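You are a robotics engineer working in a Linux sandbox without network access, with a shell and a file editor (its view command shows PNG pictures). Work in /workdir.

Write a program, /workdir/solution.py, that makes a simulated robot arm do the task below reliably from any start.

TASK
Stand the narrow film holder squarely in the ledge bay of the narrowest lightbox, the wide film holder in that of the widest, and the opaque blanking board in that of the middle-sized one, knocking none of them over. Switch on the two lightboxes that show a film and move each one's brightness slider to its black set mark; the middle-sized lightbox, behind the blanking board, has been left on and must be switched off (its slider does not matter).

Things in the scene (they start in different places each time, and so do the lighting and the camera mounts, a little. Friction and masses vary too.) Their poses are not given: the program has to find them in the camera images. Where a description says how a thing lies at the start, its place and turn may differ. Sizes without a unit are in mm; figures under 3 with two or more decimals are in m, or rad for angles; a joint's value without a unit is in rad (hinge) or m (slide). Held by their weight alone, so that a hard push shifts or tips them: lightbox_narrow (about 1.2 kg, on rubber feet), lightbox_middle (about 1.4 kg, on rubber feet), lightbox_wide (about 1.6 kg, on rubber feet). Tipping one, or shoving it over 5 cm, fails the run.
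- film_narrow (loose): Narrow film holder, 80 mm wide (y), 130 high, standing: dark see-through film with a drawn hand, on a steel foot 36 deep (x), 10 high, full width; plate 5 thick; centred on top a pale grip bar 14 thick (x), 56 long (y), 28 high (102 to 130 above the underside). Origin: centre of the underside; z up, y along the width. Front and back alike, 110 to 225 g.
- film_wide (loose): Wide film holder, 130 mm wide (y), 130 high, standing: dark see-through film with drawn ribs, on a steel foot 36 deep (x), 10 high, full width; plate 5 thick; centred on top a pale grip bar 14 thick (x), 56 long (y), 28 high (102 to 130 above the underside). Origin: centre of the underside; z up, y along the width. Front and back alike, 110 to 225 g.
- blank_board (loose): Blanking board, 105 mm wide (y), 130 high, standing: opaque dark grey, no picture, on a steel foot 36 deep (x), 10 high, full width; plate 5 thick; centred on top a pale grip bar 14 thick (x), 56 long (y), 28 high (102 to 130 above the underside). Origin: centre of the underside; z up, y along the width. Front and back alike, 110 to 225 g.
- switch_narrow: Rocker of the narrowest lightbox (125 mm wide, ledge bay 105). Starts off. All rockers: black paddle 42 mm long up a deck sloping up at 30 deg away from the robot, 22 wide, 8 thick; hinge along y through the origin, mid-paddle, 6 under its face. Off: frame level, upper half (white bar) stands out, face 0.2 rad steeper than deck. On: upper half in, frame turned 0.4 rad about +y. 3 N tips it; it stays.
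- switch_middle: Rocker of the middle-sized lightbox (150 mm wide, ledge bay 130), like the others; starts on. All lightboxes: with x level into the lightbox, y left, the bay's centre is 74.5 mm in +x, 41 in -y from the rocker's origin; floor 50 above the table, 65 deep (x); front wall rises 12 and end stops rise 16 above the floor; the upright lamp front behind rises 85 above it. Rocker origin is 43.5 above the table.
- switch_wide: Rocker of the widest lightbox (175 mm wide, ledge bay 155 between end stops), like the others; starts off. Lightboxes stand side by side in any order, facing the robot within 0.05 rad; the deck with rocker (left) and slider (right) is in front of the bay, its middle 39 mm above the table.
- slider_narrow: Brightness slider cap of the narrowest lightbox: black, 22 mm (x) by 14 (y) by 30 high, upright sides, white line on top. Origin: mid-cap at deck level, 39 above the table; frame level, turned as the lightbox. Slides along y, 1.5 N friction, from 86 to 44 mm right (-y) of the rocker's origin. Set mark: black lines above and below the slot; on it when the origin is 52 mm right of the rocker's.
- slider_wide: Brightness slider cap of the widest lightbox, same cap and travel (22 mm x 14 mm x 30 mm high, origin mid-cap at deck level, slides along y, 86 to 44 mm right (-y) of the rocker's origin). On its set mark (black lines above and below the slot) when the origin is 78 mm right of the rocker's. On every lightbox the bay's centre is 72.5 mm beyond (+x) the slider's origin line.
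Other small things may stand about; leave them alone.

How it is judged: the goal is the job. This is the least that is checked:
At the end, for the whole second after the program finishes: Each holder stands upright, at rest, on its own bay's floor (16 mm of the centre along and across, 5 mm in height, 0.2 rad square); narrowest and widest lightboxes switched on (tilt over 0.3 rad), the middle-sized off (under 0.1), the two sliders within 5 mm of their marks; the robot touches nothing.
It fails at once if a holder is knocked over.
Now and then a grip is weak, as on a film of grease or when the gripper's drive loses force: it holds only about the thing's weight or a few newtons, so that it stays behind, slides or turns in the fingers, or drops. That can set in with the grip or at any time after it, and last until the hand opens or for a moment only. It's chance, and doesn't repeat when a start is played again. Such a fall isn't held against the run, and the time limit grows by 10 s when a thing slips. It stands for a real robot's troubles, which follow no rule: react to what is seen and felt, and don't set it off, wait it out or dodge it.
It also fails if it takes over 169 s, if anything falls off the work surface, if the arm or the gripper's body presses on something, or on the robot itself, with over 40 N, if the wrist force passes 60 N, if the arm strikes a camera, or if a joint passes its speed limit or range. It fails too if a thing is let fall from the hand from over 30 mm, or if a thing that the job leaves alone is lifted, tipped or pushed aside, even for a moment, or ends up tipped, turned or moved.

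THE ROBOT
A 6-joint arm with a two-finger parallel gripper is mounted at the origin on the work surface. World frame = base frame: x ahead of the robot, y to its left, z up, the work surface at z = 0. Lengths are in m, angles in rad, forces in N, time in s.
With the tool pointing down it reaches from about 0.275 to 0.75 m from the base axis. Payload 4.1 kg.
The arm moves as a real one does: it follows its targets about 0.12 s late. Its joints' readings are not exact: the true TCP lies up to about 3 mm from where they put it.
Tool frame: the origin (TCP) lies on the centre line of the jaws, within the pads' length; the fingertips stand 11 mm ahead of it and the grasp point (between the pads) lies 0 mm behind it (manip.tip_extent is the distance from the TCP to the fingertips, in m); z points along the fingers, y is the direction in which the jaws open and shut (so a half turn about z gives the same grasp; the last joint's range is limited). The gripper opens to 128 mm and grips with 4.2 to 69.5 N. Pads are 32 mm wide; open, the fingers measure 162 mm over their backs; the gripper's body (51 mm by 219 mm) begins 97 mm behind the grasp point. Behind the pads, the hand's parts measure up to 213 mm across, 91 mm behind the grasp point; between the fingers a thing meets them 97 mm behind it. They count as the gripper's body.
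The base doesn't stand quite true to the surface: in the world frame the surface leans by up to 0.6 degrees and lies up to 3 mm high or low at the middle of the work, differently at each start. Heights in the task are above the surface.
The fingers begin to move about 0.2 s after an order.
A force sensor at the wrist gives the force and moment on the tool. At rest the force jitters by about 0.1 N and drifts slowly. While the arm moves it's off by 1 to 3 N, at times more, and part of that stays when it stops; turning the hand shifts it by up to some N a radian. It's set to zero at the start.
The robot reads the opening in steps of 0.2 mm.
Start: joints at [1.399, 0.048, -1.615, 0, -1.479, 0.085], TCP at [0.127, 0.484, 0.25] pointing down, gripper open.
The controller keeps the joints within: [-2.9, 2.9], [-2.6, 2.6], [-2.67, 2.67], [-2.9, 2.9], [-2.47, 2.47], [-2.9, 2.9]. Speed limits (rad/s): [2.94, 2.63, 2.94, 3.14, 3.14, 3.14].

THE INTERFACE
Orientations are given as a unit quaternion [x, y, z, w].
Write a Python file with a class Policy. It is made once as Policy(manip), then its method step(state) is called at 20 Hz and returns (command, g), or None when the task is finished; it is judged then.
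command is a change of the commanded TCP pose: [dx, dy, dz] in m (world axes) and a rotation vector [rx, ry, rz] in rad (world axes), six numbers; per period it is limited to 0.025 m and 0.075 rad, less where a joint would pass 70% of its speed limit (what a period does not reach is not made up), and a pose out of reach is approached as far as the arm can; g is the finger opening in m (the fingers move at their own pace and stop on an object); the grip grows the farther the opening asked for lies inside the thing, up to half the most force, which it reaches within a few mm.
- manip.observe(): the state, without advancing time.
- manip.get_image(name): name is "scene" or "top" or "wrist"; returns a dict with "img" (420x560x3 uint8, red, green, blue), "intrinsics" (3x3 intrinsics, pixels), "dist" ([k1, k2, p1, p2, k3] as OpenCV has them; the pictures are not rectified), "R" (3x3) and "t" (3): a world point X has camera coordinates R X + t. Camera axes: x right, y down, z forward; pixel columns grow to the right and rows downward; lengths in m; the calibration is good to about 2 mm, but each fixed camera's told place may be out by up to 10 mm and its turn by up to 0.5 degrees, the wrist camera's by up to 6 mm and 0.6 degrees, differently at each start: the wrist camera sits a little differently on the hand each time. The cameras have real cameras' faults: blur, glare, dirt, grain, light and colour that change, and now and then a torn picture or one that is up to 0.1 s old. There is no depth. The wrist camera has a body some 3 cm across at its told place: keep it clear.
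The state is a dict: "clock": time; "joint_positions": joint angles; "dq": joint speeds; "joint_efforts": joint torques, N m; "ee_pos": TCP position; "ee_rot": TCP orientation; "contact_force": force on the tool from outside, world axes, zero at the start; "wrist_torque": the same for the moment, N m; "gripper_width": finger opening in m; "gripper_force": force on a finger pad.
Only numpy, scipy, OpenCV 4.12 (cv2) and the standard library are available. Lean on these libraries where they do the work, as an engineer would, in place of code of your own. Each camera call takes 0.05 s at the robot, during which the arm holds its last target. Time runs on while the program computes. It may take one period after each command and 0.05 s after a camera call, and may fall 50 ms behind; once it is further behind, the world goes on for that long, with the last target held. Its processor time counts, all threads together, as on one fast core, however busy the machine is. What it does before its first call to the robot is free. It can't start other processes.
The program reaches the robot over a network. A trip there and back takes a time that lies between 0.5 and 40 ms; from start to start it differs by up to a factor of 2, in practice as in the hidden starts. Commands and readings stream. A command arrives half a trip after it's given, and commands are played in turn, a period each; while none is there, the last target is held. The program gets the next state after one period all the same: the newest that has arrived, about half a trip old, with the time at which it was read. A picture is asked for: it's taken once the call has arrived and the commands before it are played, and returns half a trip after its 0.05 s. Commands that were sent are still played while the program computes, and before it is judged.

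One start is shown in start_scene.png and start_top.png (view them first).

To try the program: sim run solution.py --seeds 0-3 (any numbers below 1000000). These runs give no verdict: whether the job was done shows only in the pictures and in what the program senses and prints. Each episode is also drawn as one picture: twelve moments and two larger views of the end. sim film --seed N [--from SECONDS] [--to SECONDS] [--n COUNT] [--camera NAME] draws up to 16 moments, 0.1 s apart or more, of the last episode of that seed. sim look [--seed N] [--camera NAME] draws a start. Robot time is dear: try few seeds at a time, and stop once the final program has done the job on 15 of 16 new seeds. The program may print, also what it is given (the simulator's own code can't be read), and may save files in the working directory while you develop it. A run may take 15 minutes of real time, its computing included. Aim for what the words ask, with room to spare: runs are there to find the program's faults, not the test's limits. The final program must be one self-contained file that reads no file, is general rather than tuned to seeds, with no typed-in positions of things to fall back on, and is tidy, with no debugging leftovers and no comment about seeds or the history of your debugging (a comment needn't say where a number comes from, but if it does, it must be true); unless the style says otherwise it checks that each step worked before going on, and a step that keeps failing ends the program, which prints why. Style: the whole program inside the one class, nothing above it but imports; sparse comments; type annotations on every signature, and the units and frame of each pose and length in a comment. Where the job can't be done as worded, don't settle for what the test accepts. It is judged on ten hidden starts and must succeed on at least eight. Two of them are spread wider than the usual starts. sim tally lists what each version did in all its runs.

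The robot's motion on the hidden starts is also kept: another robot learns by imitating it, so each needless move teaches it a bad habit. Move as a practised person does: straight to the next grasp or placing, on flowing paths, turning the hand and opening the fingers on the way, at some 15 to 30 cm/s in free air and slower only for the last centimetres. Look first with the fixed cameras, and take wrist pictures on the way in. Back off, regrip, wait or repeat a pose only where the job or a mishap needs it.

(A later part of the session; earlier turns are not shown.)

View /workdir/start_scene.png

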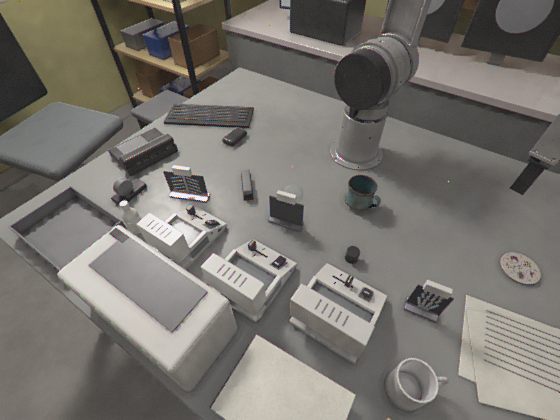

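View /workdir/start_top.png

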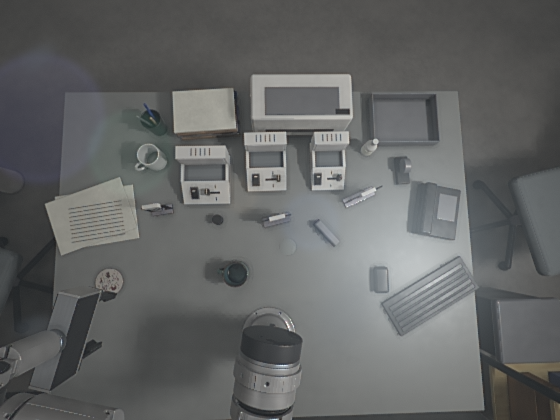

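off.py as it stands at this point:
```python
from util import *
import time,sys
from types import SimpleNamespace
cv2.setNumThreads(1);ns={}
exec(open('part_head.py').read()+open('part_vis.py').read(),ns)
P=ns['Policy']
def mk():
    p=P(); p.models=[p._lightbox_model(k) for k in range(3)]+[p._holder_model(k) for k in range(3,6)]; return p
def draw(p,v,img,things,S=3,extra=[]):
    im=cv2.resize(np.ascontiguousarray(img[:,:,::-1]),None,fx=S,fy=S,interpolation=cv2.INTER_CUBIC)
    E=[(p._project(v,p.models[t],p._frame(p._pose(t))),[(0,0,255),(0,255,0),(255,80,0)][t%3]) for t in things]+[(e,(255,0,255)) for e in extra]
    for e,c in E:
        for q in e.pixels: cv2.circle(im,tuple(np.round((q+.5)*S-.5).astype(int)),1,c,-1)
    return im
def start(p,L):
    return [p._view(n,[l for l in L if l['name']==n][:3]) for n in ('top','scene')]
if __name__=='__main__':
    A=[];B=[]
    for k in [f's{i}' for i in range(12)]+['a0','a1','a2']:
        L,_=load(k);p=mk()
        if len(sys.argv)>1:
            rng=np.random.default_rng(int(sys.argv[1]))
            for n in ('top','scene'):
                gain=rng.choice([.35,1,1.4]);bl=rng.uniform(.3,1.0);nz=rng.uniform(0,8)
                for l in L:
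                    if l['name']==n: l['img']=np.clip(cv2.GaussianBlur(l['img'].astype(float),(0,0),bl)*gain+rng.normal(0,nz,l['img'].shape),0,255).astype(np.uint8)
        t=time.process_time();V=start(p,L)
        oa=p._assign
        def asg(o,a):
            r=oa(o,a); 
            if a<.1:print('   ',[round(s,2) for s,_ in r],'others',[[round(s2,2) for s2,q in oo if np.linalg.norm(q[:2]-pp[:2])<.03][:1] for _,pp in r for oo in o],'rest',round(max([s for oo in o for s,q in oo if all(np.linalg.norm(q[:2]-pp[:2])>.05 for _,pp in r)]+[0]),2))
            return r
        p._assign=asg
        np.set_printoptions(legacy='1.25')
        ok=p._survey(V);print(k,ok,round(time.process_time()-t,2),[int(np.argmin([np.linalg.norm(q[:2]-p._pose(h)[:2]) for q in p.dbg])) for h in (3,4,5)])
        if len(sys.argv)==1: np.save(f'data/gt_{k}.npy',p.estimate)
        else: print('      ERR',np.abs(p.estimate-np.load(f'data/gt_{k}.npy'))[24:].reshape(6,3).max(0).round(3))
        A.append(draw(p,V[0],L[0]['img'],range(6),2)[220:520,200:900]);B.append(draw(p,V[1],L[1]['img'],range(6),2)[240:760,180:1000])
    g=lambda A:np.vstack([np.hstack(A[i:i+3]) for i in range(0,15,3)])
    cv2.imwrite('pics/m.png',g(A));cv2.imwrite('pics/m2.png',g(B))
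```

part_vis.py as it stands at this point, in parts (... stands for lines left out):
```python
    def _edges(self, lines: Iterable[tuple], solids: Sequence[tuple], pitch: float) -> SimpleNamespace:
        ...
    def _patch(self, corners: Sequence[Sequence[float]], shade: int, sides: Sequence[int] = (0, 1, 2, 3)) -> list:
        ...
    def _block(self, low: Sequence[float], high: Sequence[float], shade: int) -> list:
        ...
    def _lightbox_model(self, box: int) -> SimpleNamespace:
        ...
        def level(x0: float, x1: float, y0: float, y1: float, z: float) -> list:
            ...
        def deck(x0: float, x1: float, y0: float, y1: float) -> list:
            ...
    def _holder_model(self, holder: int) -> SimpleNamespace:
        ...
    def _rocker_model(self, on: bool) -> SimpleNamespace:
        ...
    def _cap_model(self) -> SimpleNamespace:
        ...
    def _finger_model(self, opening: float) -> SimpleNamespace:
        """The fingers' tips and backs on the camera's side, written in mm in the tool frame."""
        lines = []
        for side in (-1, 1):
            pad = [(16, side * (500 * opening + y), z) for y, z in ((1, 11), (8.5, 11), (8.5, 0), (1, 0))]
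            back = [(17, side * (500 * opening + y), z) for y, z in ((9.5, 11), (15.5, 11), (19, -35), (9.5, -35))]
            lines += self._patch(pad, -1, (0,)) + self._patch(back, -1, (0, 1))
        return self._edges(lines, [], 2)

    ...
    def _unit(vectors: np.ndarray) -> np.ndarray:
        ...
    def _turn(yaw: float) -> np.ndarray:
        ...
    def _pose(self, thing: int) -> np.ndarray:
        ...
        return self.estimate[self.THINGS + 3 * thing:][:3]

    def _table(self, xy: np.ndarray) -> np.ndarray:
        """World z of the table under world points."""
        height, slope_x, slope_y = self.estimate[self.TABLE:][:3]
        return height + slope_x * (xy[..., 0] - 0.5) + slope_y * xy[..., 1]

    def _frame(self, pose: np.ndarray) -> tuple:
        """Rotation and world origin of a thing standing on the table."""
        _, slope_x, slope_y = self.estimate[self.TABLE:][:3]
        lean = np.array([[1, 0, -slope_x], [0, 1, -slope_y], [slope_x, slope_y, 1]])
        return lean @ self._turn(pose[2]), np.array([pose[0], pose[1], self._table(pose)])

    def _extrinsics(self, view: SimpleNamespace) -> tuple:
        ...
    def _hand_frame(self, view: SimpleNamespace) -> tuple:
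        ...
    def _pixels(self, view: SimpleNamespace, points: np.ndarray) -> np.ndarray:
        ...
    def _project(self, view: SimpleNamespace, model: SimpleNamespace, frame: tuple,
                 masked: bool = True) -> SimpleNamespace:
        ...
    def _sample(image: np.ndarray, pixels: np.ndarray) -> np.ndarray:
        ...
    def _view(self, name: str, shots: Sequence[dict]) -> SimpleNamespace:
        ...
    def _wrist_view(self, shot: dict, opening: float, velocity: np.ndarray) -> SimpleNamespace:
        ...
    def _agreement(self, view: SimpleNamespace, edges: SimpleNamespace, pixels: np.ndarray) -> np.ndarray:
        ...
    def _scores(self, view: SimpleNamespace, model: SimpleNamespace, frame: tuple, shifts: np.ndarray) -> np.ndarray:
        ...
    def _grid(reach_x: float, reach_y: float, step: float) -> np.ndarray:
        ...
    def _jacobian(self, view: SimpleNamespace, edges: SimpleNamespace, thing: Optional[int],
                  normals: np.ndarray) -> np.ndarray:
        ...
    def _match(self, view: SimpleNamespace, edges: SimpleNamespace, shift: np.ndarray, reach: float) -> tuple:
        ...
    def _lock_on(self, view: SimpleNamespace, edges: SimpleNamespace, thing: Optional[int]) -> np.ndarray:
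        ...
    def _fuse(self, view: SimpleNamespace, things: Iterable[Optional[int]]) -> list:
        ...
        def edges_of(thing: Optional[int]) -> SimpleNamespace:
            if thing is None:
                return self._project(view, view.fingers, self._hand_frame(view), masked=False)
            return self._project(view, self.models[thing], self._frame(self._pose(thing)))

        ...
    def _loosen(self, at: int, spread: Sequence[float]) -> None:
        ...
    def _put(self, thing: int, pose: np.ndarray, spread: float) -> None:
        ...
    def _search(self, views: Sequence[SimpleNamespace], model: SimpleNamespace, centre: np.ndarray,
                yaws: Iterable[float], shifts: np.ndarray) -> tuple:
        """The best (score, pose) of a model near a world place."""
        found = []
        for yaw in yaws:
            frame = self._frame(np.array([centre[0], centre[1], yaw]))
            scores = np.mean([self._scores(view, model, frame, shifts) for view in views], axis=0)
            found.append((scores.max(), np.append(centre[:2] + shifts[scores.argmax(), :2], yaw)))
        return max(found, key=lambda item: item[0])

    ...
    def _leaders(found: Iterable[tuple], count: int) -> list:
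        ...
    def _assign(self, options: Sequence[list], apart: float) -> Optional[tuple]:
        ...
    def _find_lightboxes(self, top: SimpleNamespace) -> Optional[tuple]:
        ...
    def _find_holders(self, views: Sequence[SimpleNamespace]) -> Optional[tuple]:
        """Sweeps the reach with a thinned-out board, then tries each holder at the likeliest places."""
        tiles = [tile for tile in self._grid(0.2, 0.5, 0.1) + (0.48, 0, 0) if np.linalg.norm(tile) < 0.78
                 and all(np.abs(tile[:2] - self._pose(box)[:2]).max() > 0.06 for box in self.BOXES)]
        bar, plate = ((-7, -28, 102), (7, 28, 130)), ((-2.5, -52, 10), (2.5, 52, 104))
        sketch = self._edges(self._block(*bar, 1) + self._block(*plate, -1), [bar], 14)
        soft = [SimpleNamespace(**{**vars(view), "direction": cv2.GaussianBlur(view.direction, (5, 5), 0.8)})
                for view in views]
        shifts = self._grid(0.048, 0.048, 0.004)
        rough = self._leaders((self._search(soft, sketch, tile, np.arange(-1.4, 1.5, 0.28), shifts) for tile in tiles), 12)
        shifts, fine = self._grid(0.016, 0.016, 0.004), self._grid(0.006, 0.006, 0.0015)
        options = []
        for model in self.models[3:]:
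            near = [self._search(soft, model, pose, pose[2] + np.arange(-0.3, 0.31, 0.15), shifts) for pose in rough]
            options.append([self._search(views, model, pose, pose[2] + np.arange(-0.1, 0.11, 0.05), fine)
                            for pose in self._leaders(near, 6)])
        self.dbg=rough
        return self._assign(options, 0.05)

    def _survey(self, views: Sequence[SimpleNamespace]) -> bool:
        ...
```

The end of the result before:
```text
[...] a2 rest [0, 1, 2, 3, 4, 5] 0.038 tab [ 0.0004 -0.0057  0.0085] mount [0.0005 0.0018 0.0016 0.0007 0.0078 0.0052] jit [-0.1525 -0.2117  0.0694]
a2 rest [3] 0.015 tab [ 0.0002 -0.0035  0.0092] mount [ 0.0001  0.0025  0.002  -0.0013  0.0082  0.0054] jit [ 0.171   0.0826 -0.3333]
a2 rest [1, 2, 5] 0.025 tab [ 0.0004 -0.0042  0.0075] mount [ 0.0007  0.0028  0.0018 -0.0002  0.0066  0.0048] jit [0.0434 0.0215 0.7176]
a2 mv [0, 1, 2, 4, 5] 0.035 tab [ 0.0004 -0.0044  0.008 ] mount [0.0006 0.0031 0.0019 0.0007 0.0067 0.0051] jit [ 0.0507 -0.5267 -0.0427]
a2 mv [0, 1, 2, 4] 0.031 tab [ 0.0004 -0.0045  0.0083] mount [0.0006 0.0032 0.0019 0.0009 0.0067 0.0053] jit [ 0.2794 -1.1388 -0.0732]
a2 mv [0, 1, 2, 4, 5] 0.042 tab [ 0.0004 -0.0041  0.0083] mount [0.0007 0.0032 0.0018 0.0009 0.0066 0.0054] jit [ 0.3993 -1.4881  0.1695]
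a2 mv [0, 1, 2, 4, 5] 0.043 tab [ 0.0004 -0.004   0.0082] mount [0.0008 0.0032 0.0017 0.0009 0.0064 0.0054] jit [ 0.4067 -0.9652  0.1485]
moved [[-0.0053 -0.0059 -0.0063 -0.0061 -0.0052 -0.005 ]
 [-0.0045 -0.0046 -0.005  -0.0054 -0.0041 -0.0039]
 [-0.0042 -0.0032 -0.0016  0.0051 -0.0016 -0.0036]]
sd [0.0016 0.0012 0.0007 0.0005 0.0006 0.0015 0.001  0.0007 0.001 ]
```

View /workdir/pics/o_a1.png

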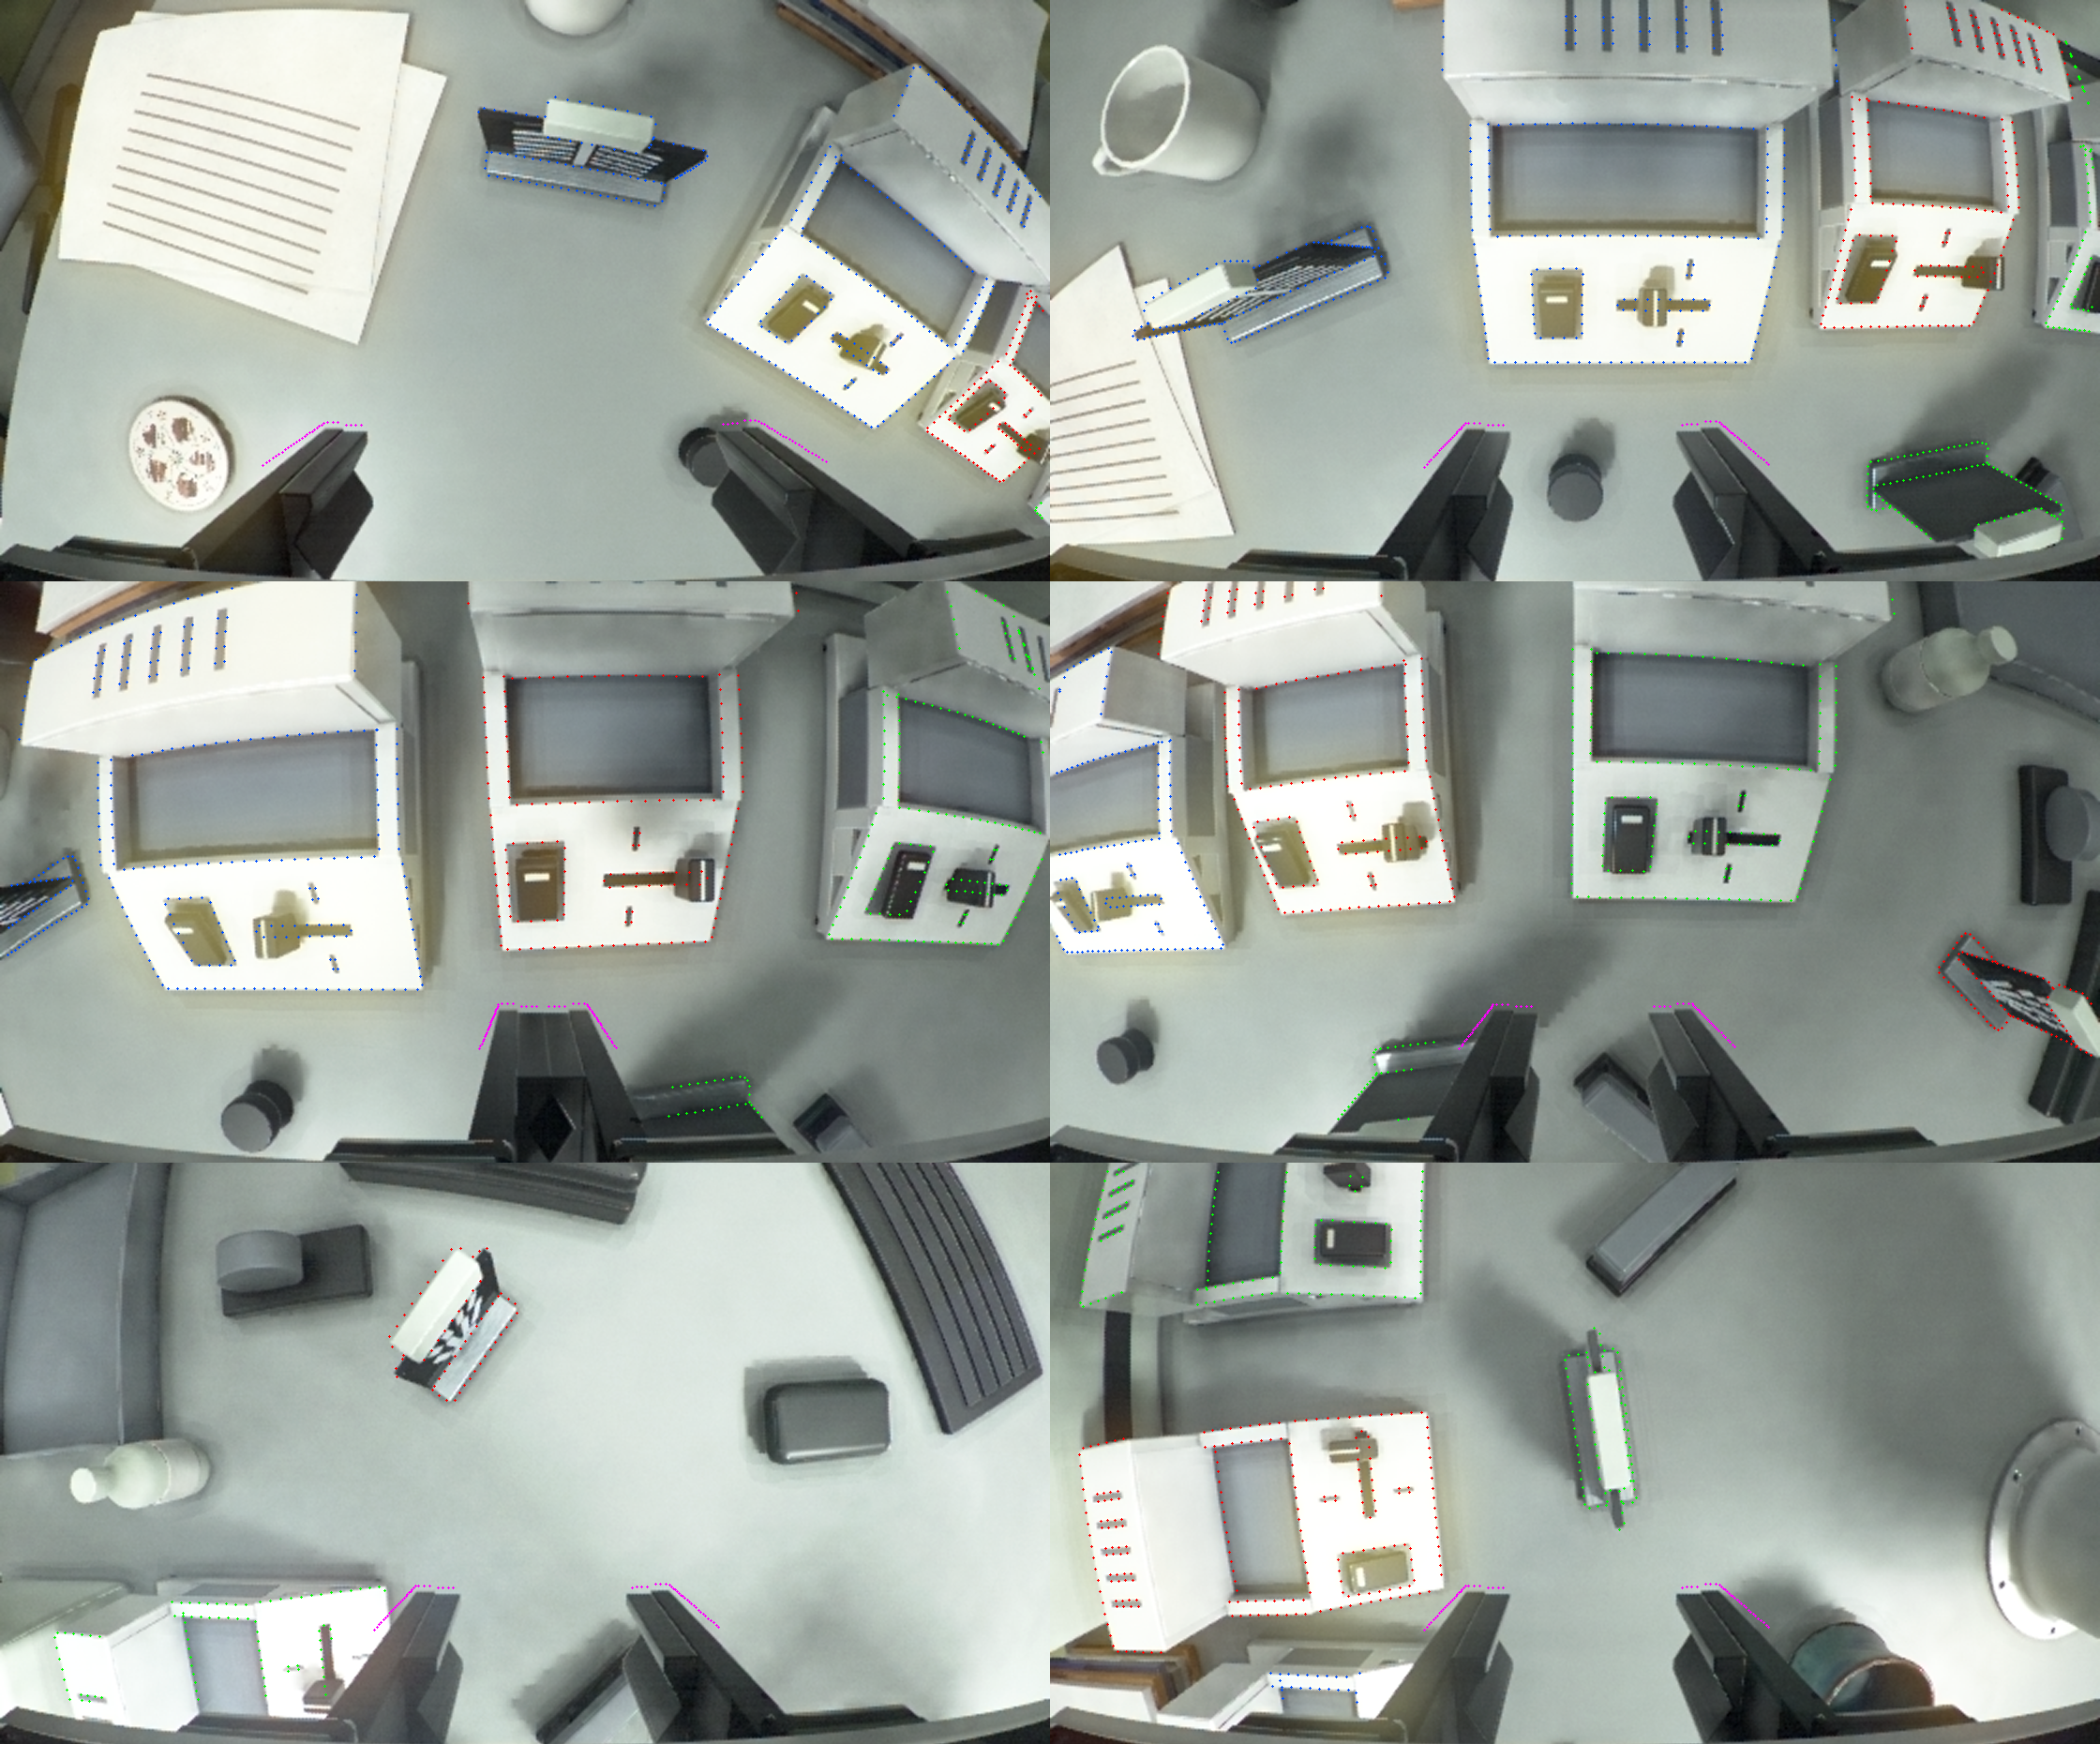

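```bash
cd /workdir; cat > off3.py <<'E'
from off import *
from scipy.optimize import least_squares
def fit(p,l,v):
    # image-space outline of the fingers, cast onto the plane x=XP of the tool frame / z=11 for the tips
    R,o=p._hand_frame(v);cr,ct=p._extrinsics(v);w=l['st']['gripper_width']
    def px(q): return p._pixels(v,(np.array(q)/1000@R.T+o)@cr.T+ct)
    def sc(a,b,sg):
        P=px(np.linspace(a,b,12));t=P[-1]-P[0];n=np.array([t[1],-t[0]])/np.linalg.norm(t)
        return sg*(p._sample(v.gradient,P[None])[0]@n).mean()
    out=[]
    for s in (-1,1):
        xs=np.arange(9,22,.1)
        f=lambda y0,y1:xs[np.argmax([sc((x,s*(w*500+y0),11),(x,s*(w*500+y1),11),s) for x in xs])]
        xp,xf=f(2,7),f(10.5,13.5)
        G=[(sc((xf,s*(w*500+a),9),(xf,s*(w*500+b),-35),s),a,b) for a in np.arange(11,20,.25) for b in np.arange(a-1,a+5,.25)]
        _,a,b=max(G);out.append([xp,xf,a,b])
    return np.array(out)
A=[]
for k in [f's{i}' for i in range(12)]:
    L,_=load(k);p=mk();p.estimate=np.zeros(42);p.covariance=np.eye(42);l=L[-1]
    st=l['st'];Rh=Ro.from_quat(st['ee_rot']).as_matrix();p.mount=(l['R']@Rh,l['R']@st['ee_pos']+l['t'])
    A.append(fit(p,l,p._wrist_view(l,.128,np.zeros(3))).mean(0));print(k,A[-1])
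print(np.mean(A,0),np.std(A,0))
for k in ['a0','a1','a2']:
    L,_=load(k);p=mk();V=start(p,L);p._survey(V)
    W=[l for l in L if l['name']=='wrist']
    st=W[0]['st'];Rh=Ro.from_quat(st['ee_rot']).as_matrix();p.mount=(W[0]['R']@Rh,W[0]['R']@st['ee_pos']+W[0]['t'])
    W=[w for w in W if w['tag']=='rest']
    for l in W:
        v=p._wrist_view(l,l['st']['gripper_width'],np.zeros(3));p._fuse(v,range(6))
    for l in W: print(k,round(l['st']['gripper_width'],3),fit(p,l,p._wrist_view(l,.128,np.zeros(3))).ravel())
E
python3 off3.py
```

```text
s0 [14.    15.3   16.625 18.125]
s1 [17.15  18.5   13.375 14.875]
s2 [20.    20.7   14.75  16.125]
s3 [12.9   13.55  17.    19.875]
s4 [13.95  14.95  16.125 17.75 ]
s5 [12.6   13.9   15.875 17.375]
s6 [14.7   15.3   16.125 18.125]
s7 [12.55 13.2  14.75 16.  ]
s8 [11.05  11.45  15.125 16.5  ]
s9 [15.05  16.45  17.125 18.5  ]
s10 [14.3   14.25  16.    18.875]
s11 [12.15  12.85  16.375 17.375]
[14.2    15.0333 15.7708 17.4583] [2.3189 2.4384 1.0406 1.3359]
a0 0.128 [13.7  15.1  14.25 15.5  20.3  15.2  15.5  16.75]
a0 0.06 [13.7  15.1  14.75 15.5  13.8  15.1  15.75 17.25]
a0 0.0 [16.2  15.   15.   16.   14.1  15.4  16.25 17.25]
a0 0.04 [13.7  15.1  14.75 15.5  13.9  15.2  15.75 17.  ]
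a0 0.06 [13.7  15.1  14.5  15.5  13.7  15.   15.75 17.  ]
a0 0.06 [13.7  15.1  14.75 15.25 13.8  15.   15.75 17.25]
a1 0.128 [13.3  14.7  15.5  16.25 13.2  14.6  15.5  16.75]
a1 0.06 [13.3  14.7  15.5  16.5  13.6  14.3  15.75 17.  ]
a1 0.0 [13.3  14.7  15.5  16.75 13.2  14.5  15.75 17.  ]
a1 0.04 [13.3  14.7  15.25 16.5  13.1  14.4  15.75 17.  ]
a1 0.06 [13.4  14.7  15.5  16.25 13.6  14.3  15.75 17.  ]
a1 0.06 [13.4 14.7 15.5 16.5 13.6 14.3 15.5 17. ]
a2 0.128 [13.4  14.8  15.   16.25 13.1  14.5  16.25 17.25]
a2 0.06 [13.7  14.5  15.5  15.75 13.3  14.6  16.   17.25]
a2 0.0 [13.3  14.6  15.25 16.25 13.3  14.6  16.25 17.5 ]
a2 0.04 [13.8  14.5  15.25 16.25 13.3  14.7  16.   17.25]
a2 0.06 [13.7  14.5  15.25 16.25 13.3  14.6  16.   17.25]
a2 0.06 [13.7  14.5  15.25 16.5  13.3  14.6  13.5  17.75]
```

```bash
cd /workdir; python3 - <<'E'
s=open('part_vis.py').read()
s=s.replace("pad = [(16,","pad = [(13.5,").replace("back = [(17,","back = [(14.7,").replace("((9.5, 11), (15.5, 11), (19, -35), (9.5, -35))","((9.5, 11), (15.5, 11), (16.6, -35), (9.5, -35))")
s=s.replace("        self.dbg=rough\n","")
s=s.replace('''    def _frame(self, pose: np.ndarray) -> tuple:
        """Rotation and world origin of a thing standing on the table."""''','''    def _frame(self, pose: np.ndarray, height: float = 0.0) -> tuple:
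        """Rotation and world origin of a thing standing on the table, or at a height above it."""''')
s=s.replace("self._table(pose)])","self._table(pose) + height])")
s=s.replace("self._frame(self._pose(thing)))","self._frame(self._pose(thing), self.height[thing]))")
s=s.replace("yaws: Iterable[float], shifts: np.ndarray) -> tuple:","yaws: Iterable[float], shifts: np.ndarray, height: float = 0.0) -> tuple:")
s=s.replace("self._frame(np.array([centre[0], centre[1], yaw]))","self._frame(np.array([centre[0], centre[1], yaw]), height)")
open('part_vis.py','w').write(s)
s=open('off.py').read()
s=s.replace("open('part_head.py').read()+open('part_vis.py').read()","open('solution.py').read()")
s=s.replace("p=P(); p.models=[p._lightbox_model(k) for k in range(3)]+[p._holder_model(k) for k in range(3,6)]; return p","return P(SimpleNamespace(tip_extent=.011))")
s=s.replace(",[int(np.argmin([np.linalg.norm(q[:2]-p._pose(h)[:2]) for q in p.dbg])) for h in (3,4,5)])",")")
s=s.replace("p._frame(p._pose(t)))","p._frame(p._pose(t),p.height[t]))")
open('off.py','w').write(s)
E
cat > part_init.py <<'E'

    PERIOD = 0.05
    SPEED, TURN_RATE = 0.27, 1.2  # in free air, m/s and rad/s
    GRIP = 0.117  # TCP above a gripped holder's underside
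    CARRY = 0.088  # a carried holder's underside above the table: just over the slider caps
    OVER_DECK = 0.095  # TCP above the table when moving over the controls
    TRIES = 4

    class Stuck(Exception):
        """A step keeps failing."""

    def __init__(self, manip: Any) -> None:
        cv2.setNumThreads(1)
        self.manip = manip
        self.models = [self._lightbox_model(k) for k in self.BOXES] + [self._holder_model(k) for k in self.HOLDERS]
        self.rockers, self.cap = {on: self._rocker_model(on) for on in (False, True)}, self._cap_model()
        self.estimate, self.covariance = np.zeros(self.THINGS + 18), np.eye(self.THINGS + 18)
        self.height = [0.0] * 6  # of each thing's origin above the table
        self.mount = (np.eye(3), np.zeros(3))  # tool frame to wrist-camera frame, as told
        self.states: deque = deque(maxlen=4)
        # The command is a moving average of a lead pose that runs along straight legs.
        self.blend = np.hanning(11)[1:-1] / np.hanning(11).sum()
        self.trail: deque = deque(maxlen=len(self.blend))
        self.lead, self.command, self.opening = np.zeros(4), np.zeros(4), 0.128
        self.job = self._job()

    def step(self, state: dict) -> Optional[tuple]:
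        self.states.append(state)
        try:
            return next(self.job, None)
        except self.Stuck as reason:
            print(f"Giving up: {reason}")
            return None
E
cat > part_act.py <<'E'

    # ---- wrist looks ----

    def _look(self, things: Iterable[int], fingers: bool = True) -> SimpleNamespace:
        """Takes a wrist picture and refines the estimate from it; view.seen lists what it showed."""
        old, new = self.states[0], self.states[-1]
        velocity = (new["ee_pos"] - old["ee_pos"]) / max(new["clock"] - old["clock"], self.PERIOD)
        shot = self.manip.get_image("wrist")
        opening = self.manip.observe()["gripper_width"]
        view = self._wrist_view(shot, opening, velocity)
        still = abs(opening - old["gripper_width"]) < 0.0006
        view.seen = self._fuse(view, list(things) + [None] * (fingers and still))
        return view

    def _read_rocker(self, view: SimpleNamespace, box: int) -> Optional[bool]:
        """Whether the rocker is on; None if the picture does not tell."""
        frame, shifts = self._frame(self._pose(box)), self._grid(0.0015, 0.001, 0.0005)
        off, on = (self._scores(view, self.rockers[state], frame, shifts).max() for state in (False, True))
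        self._note("rocker", box, off, on)
        return bool(on > off) if box in view.seen and abs(on - off) > 0.15 else None

    def _read_slider(self, view: SimpleNamespace, box: int) -> Optional[float]:
        """The cap's y in the lightbox frame; None if the picture does not tell."""
        rotation, origin = self._frame(self._pose(box))
        offsets, found = np.arange(-0.006, 0.0061, 0.0004), []
        for y in (-0.042, -0.030, -0.018, -0.006):
            scores = self._scores(view, self.cap, (rotation, origin + y * rotation[:, 1]),
                                  np.outer(offsets, rotation[:, 1]))
            found.append((scores.max(), y + offsets[scores.argmax()]))
        score, y = max(found)
        self._note("cap", box, score, y, self.MARK[box])
        return y if box in view.seen and score > 0.25 else None

    def _note(self, *words: Any) -> None:
        pass

    # ---- motion ----

    def _hand(self) -> np.ndarray:
        """The hand pose as read."""
        state = self.states[-1]
        x_axis = Rotation.from_quat(state["ee_rot"]).apply([1, 0, 0])
        return np.append(state["ee_pos"], self.command[3] + self._wrap(np.arctan2(x_axis[1], x_axis[0]) - self.command[3]))

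    @staticmethod
    def _wrap(angle: float, period: float = 2 * np.pi) -> float:
        return (angle + period / 2) % period - period / 2

    def _at(self, thing: int, point: Sequence[float], turn: float = 0.0) -> np.ndarray:
        """The hand pose at a point of a thing's frame, turned from the thing's yaw."""
        rotation, origin = self._frame(self._pose(thing), self.height[thing])
        return np.append(rotation @ point + origin, self._pose(thing)[2] + turn)

    def _halt(self, pose: np.ndarray) -> None:
        """Drops the rest of the motion and holds a hand pose."""
        self.lead = pose.copy()
        self.trail.extend([self.lead] * len(self.blend))

    def _wait(self, seconds: float) -> Act:
        """Lets the command catch up with the lead."""
        for _ in range(round(seconds / self.PERIOD)):
            self.trail.append(self.lead)
            change = self.blend @ np.array(self.trail) - self.command
            change /= max(1, np.linalg.norm(change[:3]) / 0.02, abs(change[3]) / 0.07)
            self.command = self.command + change
            yield np.insert(change, 3, (0, 0)), self.opening

    def _go(self, goal: np.ndarray, speed: float = SPEED) -> Act:
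        """Runs the lead to a hand pose; the arm, some 0.3 s behind, flows on into the next leg."""
        change = goal - self.lead
        steps = round(max(np.linalg.norm(change[:3]) / speed, abs(change[3]) / self.TURN_RATE) / self.PERIOD)
        for pose in np.linspace(self.lead, goal, max(steps, 1) + 1)[1:]:
            self.lead = pose
            yield from self._wait(self.PERIOD)

    def _follow(self, points: Sequence[np.ndarray], yaw: float) -> Act:
        """Passes through world points, turning evenly to a yaw on the way."""
        path = np.array([self.lead[:3]] + [point[:3] for point in points])
        done = np.cumsum(np.linalg.norm(np.diff(path, axis=0), axis=1) + 1e-6)
        for point, turned in zip(path[1:], self.lead[3] + (yaw - self.lead[3]) * done / done[-1]):
            yield from self._go(np.append(point, turned))

    def _push(self, goal: np.ndarray, speed: float, limit: float, linger: float = 0.45) -> Act:
        """Goes to a hand pose but stops where the force rises by the limit; returns whether it did."""
        free = self.states[-1]["contact_force"]
        for command in itertools.chain(self._go(goal, speed), self._wait(linger)):
            yield command
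            if np.linalg.norm(self.states[-1]["contact_force"] - free) > limit:
                self._halt(self._hand())
                return True
        return False

    def _rise(self, height: float, speed: float = 0.2) -> Act:
        """Lifts the TCP straight up to at least a height above the table."""
        lift = self._table(self.lead) + height - self.lead[2]
        if lift > 0.002:
            yield from self._go(self.lead + (0, 0, lift, 0), speed)

    def _squeeze(self, opening: float) -> Act:
        """Closes the fingers until they stop; returns the opening they stopped at."""
        self.opening = opening
        yield from self._wait(0.3)
        for _ in range(30):
            yield from self._wait(self.PERIOD)
            widths = [state["gripper_width"] for state in self.states]
            if abs(widths[-1] - widths[-2]) < 0.0003 and (widths[-1] < 0.016 or self.states[-1]["gripper_force"] > 3):
                break
        return self.states[-1]["gripper_width"]

    def _release(self, opening: float) -> Act:
        self.opening = opening
        for _ in range(30):
            yield from self._wait(self.PERIOD)
            if self.states[-1]["gripper_width"] > 0.016:
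                break

    # ---- the controls ----

    def _press_point(self, box: int, depth: float = 0.0) -> np.ndarray:
        """The hand pose with the shut fingers' far edge on the tipped paddle, plus a depth along the deck's normal."""
        slope, along = (np.pi / 6 - 0.2, 0.016) if self.WANT_ON[box] else (np.pi / 6 + 0.2, -0.014)
        edge = self.ROCKER + Rotation.from_euler("y", -slope).apply([along, 0, 0.006])
        return self._at(box, edge + depth * np.array([0.5, 0, -0.866]) + (-0.015, 0, self.manip.tip_extent))

    def _over_rocker(self, box: int, height: float) -> np.ndarray:
        pose = self._press_point(box, -0.012)
        pose[2] = self._table(pose) + height
        return pose

    def _press_rocker(self, box: int, depth: float) -> Act:
        self.opening = 0.0
        yield from self._go(self._over_rocker(box, self.OVER_DECK))
        yield from self._go(self._press_point(box, -0.012), 0.09)
        yield from self._push(self._press_point(box, depth), 0.035, 9, 0.35)

    def _move_slider(self, box: int, cap_y: float) -> Act:
        def pinch(y: float, height: float = 0.068) -> np.ndarray:
            return self._at(box, (self.SLIDER_X, y, height))

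        self.opening = 0.028
        yield from self._go(pinch(cap_y, self.OVER_DECK), 0.2)
        blocked = yield from self._push(pinch(cap_y), 0.07, 10, 0.1)
        if not blocked and 0.0128 < (yield from self._squeeze(0.012)) < 0.017:
            yield from self._push(pinch(self.MARK[box]), 0.07, 12, 0.3)
        yield from self._release(0.028)

    def _inspect(self, box: int, rocker: bool, slider: bool) -> Act:
        """Reads a lightbox's controls as (on, cap y), looking again from higher up if need be."""
        for height in (self.OVER_DECK, 0.12, 0.15, 0.18):
            yield from self._rise(height, 0.15)
            view = self._look(self.BOXES)
            on, cap_y = self._read_rocker(view, box), self._read_slider(view, box)
            if (on is not None or not rocker) and (cap_y is not None or not slider):
                return on, cap_y
        raise self.Stuck(f"cannot see the controls of the {self.NAMES[box]}")

    def _set_controls(self, box: int) -> Act:
        lit, on, cap_y = self.WANT_ON[box], not self.WANT_ON[box], None
        for attempt in range(self.TRIES):
            if on != lit:
                yield from self._press_rocker(box, 0.0015 * attempt)
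                self.opening = 0.028 * lit
                on, cap_y = yield from self._inspect(box, not lit, lit)
            if lit and (on is None or attempt == 0 or abs(cap_y - self.MARK[box]) > 0.0025):
                if abs(cap_y - self.MARK[box]) > 0.0025:
                    yield from self._move_slider(box, cap_y)
                on, cap_y = yield from self._inspect(box, True, True)
            if on == lit and (not lit or abs(cap_y - self.MARK[box]) <= 0.0025):
                return
        raise self.Stuck(f"the controls of the {self.NAMES[box]} will not go where they should")

    def _arrive(self, box: int) -> Act:
        """Comes over the first rocker from the start, clear of the holders, and looks on the way down."""
        self.opening = 0.0
        yield from self._go(self._over_rocker(box, 0.18))
        yield from self._go(self._over_rocker(box, 0.14), 0.1)
        for _ in range(self.TRIES):
            if box in self._look(self.BOXES + self.HOLDERS).seen:
                return
            yield from self._wait(0.2)
        raise self.Stuck(f"the wrist camera does not show the {self.NAMES[box]}")

    # ---- the holders ----

    def _gate(self, box: int) -> np.ndarray:
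        """The pose (x, y, yaw), world frame, from which a carried holder goes straight into the bay."""
        return self._at(box, (-0.045, 0, 0))[[0, 1, 3]]

    def _route(self, holder: int, poses: dict) -> tuple:
        """(length, world xy of one corner, carrying height) of the shortest clear way to a holder's gate.

        poses gives each holder's (x, y, yaw) in the world frame.
        """
        start, gate = poses[holder], self._gate(holder - 3)
        obstacles = [(poses[other], 0.018, self.WIDTH[other] / 2) for other in self.HOLDERS if other != holder]
        obstacles += [(self._at(box, (0.055, 0, 0))[[0, 1, 3]], 0.0225, self.WIDTH[box] / 2) for box in self.BOXES]
        middle = (start[:2] + gate[:2]) / 2
        corners = middle + self._grid(0.12, 0.24, 0.03)[:, :2]
        corners = corners[(corners[:, 0] < max(start[0], gate[0])) & (corners[:, 0] > min(start[0], 0.38))]
        legs = np.linalg.norm(corners - start[:2], axis=1), np.linalg.norm(corners - gate[:2], axis=1)
        shares = np.linspace(0, 1, 13)[:, None]
        for index in np.argsort(legs[0] + legs[1])[:60]:
            length = legs[0][index] + legs[1][index]
            corner = np.append(corners[index], start[2] + (gate[2] - start[2]) * legs[0][index] / length)
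            path = np.vstack([start + shares * (corner - start), corner + shares * (gate - corner)])
            sideways = np.column_stack([-np.sin(path[:, 2]), np.cos(path[:, 2])])
            points = path[:, :2] + np.linspace(-0.5, 0.5, 5)[:, None, None] * self.WIDTH[holder] * sideways
            gaps = np.min([np.linalg.norm(np.maximum(np.abs((points - pose[:2]) @ self._turn(pose[2])[:2, :2])
                                                     - (half_x, half_y), 0), axis=2).min(0)
                           for pose, half_x, half_y in obstacles], axis=0)
            if gaps.min() >= min(0.04, gaps[0] - 0.002, gaps[-1] - 0.002):
                return length, corner[:2], self.CARRY
        return np.linalg.norm(gate[:2] - start[:2]) + 0.25, middle, 0.205

    def _turns(self, holder: int) -> list:
        """The quarter turns from the holder's yaw at which the last joint can both pick and place it."""
        poses = self._pose(holder), self._pose(holder - 3)
        return [turn for turn in (-np.pi / 2, np.pi / 2)
                if all(abs(np.arctan2(y, x + 0.0) + 0.085 - yaw - turn) < 2.75 for x, y, yaw in poses)]

    def _plan(self, start: np.ndarray) -> list:
        """The quickest order of (holder, hand turn) from a hand pose."""
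        plans = []
        for order in itertools.permutations(self.HOLDERS):
            poses, carrying = {holder: self._pose(holder) for holder in self.HOLDERS}, 0.0
            for holder in order:
                carrying += self._route(holder, poses)[0] / self.SPEED
                poses[holder] = self._pose(holder - 3)
            for turns in itertools.product(*map(self._turns, order)):
                hand, seconds = start, carrying
                for holder, turn in zip(order, turns):
                    change = self._at(holder, (0, 0, 0), turn) - hand
                    seconds += np.hypot(np.linalg.norm(change[:2]) / self.SPEED, change[3] / self.TURN_RATE)
                    hand = self._at(holder - 3, (0, 0, 0), turn)
                plans.append((seconds, list(zip(order, turns))))
        return min(plans)[1]

    def _pick(self, holder: int, turn: float) -> Act:
        """Grips the bar across its thickness; returns whether it is between the pads."""
        def above(gap: float) -> np.ndarray:
            return self._at(holder, (0, 0, self.GRIP + gap), turn)

        self.opening = 0.046
        clear = 0.162 + max(self.height)
        yield from self._rise(clear)
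        hover = above(0.055)
        away = self.lead[:2] - hover[:2]
        shoulder = np.append(hover[:2] + self._unit(away) * min(0.06, np.linalg.norm(away) / 2),
                             max(hover[2], self.lead[2]))
        yield from self._follow([shoulder, hover], hover[3])
        yield from self._go(above(0.03), 0.08)
        self._loosen(self.THINGS + 3 * holder, (0.0015, 0.0015, 0.015))
        before = self._pose(holder).copy()
        view = self._look([holder])
        self._note("pick", holder, view.seen, self._pose(holder) - before)
        if (yield from self._push(above(0), 0.08, 8, 0.05)):
            return False
        return 0.012 < (yield from self._squeeze(0.0)) < 0.017

    def _carry(self, holder: int, turn: float) -> Act:
        box = holder - 3
        _, corner, height = self._route(holder, {other: self._pose(other) for other in self.HOLDERS})
        yield from self._rise(height + self.GRIP)
        gate = self._at(box, (-0.045, 0, height + self.GRIP), turn)
        yield from self._follow([np.append(corner, gate[2]), gate], gate[3])
        yield from self._go(self._at(box, (0, 0, self.CARRY + self.GRIP), turn), 0.15)
        yield from self._go(self._at(box, (0, 0, 0.072 + self.GRIP), turn), 0.05)
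        self._look([box], False)
        yield from self._go(self._at(box, (0, 0, self.FLOOR + 0.006 + self.GRIP), turn), 0.07)
        yield from self._push(self._at(box, (0, 0, self.FLOOR - 0.004 + self.GRIP), turn), 0.02, 3)
        yield from self._release(0.046)
        self._put(holder, self._pose(box), 0.003)
        self.height[holder] = self.FLOOR
        yield from self._rise(0.212)
        view = self._look([box, holder])
        self._note("placed", holder, view.seen, self._pose(holder) - self._pose(box))

    # ---- the job ----

    def _first_look(self) -> None:
        for _ in range(self.TRIES):
            if self._survey([self._view(name, [self.manip.get_image(name) for _ in range(3)])
                             for name in ("top", "scene")]):
                break
        else:
            raise self.Stuck("the fixed cameras do not show three lightboxes and three holders")
        shot, state = self.manip.get_image("wrist"), self.manip.observe()
        self.mount = shot["R"] @ Rotation.from_quat(state["ee_rot"]).as_matrix(), shot["R"] @ state["ee_pos"] + shot["t"]
        self._fuse(self._wrist_view(shot, state["gripper_width"], np.zeros(3)), [None])
        self.states.append(state)
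        self.command = self._hand()
        self._halt(self.command)

    def _job(self) -> Act:
        self._first_look()
        boxes = sorted(self.BOXES, key=lambda box: -self._pose(box)[1])
        plan = self._plan(self._over_rocker(boxes[-1], self.OVER_DECK))
        self._note("plan", boxes, plan)
        yield from self._arrive(boxes[0])
        for box in boxes:
            yield from self._set_controls(box)
        for holder, turn in plan:
            yield from self._pick(holder, turn)
            yield from self._carry(holder, turn)
        yield from self._wait(0.6)
E
cat > devtail.py <<'E'

import pickle as _pk, glob as _gl, time as _tm, traceback as _tb, sys as _sys
np.set_printoptions(precision=4,suppress=True,linewidth=160,legacy='1.25')
_Base=Policy
class _M:
    def __init__(s,m,p): s.m=m;s.p=p;s.tip_extent=m.tip_extent
    def observe(s): return s.m.observe()
    def get_image(s,n):
        im=s.m.get_image(n); s.p.L.append(dict(im,name=n,st=s.m.observe(),est0=s.p.estimate.copy(),cov0=s.p.covariance.copy(),height=list(s.p.height),where=s.p._where(),tag='')); return im
class Policy(_Base):
    def __init__(s,m):
        s.L=[];s.T=[];s.N=[];super().__init__(_M(m,s))
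    def _where(s):
        f=_sys._getframe();o=[]
        while f: o.append(f.f_code.co_name);f=f.f_back
        return o[2:-1]
    def _note(s,*w):
        t='%.2f '%s.states[-1]['clock']+' '.join('%.4f'%x if isinstance(x,(float,np.floating)) else str(x) for x in w);s.N.append(t);print(t)
    def _look(s,*a,**k):
        v=super()._look(*a,**k);s.L[-1].update(est=s.estimate.copy(),seen=v.seen);return v
    def step(s,st):
        t=_tm.process_time()
        try: r=super().step(st)
        except Exception: _tb.print_exc(file=_sys.stdout);r=None
        g=s.job;o=[]
        while g is not None and hasattr(g,'gi_code'): o.append(g.gi_code.co_name);g=g.gi_yieldfrom
        s.T.append(dict(st,cmd=s.command.copy(),op=s.opening,where=o,cpu=_tm.process_time()-t))
        if r is None:
            k=len(_gl.glob('data/r*.pkl'));print('saved r%d'%k,'table',s.estimate[:3],'mount',s.estimate[15:21])
            _pk.dump((s.L,s.T),open(f'data/r{k}.pkl','wb'))
        return r
E
cat > mk.sh <<'E'
cat part_head.py part_init.py part_vis.py part_act.py > solution.py; cat solution.py devtail.py > dev.py
E
sh mk.sh; sim run dev.py --seeds 1
```

```text
seed 1: ran (34.57 s, 1.43 s of it while the program computed)
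  peaks (forces smoothed over 0.04 s; joint_speed as a share of its limit): {'wrist_N': 18.72, 'joint_speed': 0.43}
  printed:
    1.79 plan [2, 0, 1] [(3, 1.5707963267948966), (5, 1.5707963267948966), (4, 1.5707963267948966)]
    5.34 rocker 2 0.0000 0.0000
    5.34 cap 2 0.7271 -0.0148 -0.0370
    7.64 rocker 2 -0.0328 0.5711
    7.64 cap 2 0.7841 -0.0376 -0.0370
    9.24 rocker 0 0.0000 0.0000
    9.24 cap 0 0.7143 -0.0408 -0.0110
    11.80 rocker 0 0.0323 0.9323
    11.80 cap 0 0.7506 -0.0124 -0.0110
    13.85 rocker 1 0.9738 0.1079
    13.85 cap 1 0.4528 -0.0048 -0.0240
    15.60 pick 3 [3, None] [ 0.0001  0.0002 -0.0173]
    20.86 placed 3 [0, 3] [ 0.0016 -0.0016  0.0005]
    22.81 pick 5 [5, None] [ 0.001  -0.0005 -0.004 ]
    26.96 placed 5 [2, 5] [0.0028 0.0024 0.0059]
    28.52 pick 4 [4, None] [0.     0.0014 0.0335]
    32.62 placed 4 [1, 4] [ 0.001  -0.0022 -0.0084]
    saved r0 table [-0.0001 -0.0155 -0.0014] mount [-0.0028  0.0006 -0.0005 -0.0046 -0.0001 -0.0023]
seed 1 drawn, picture: /workdir/pics/film_17_1.png
1 run
```

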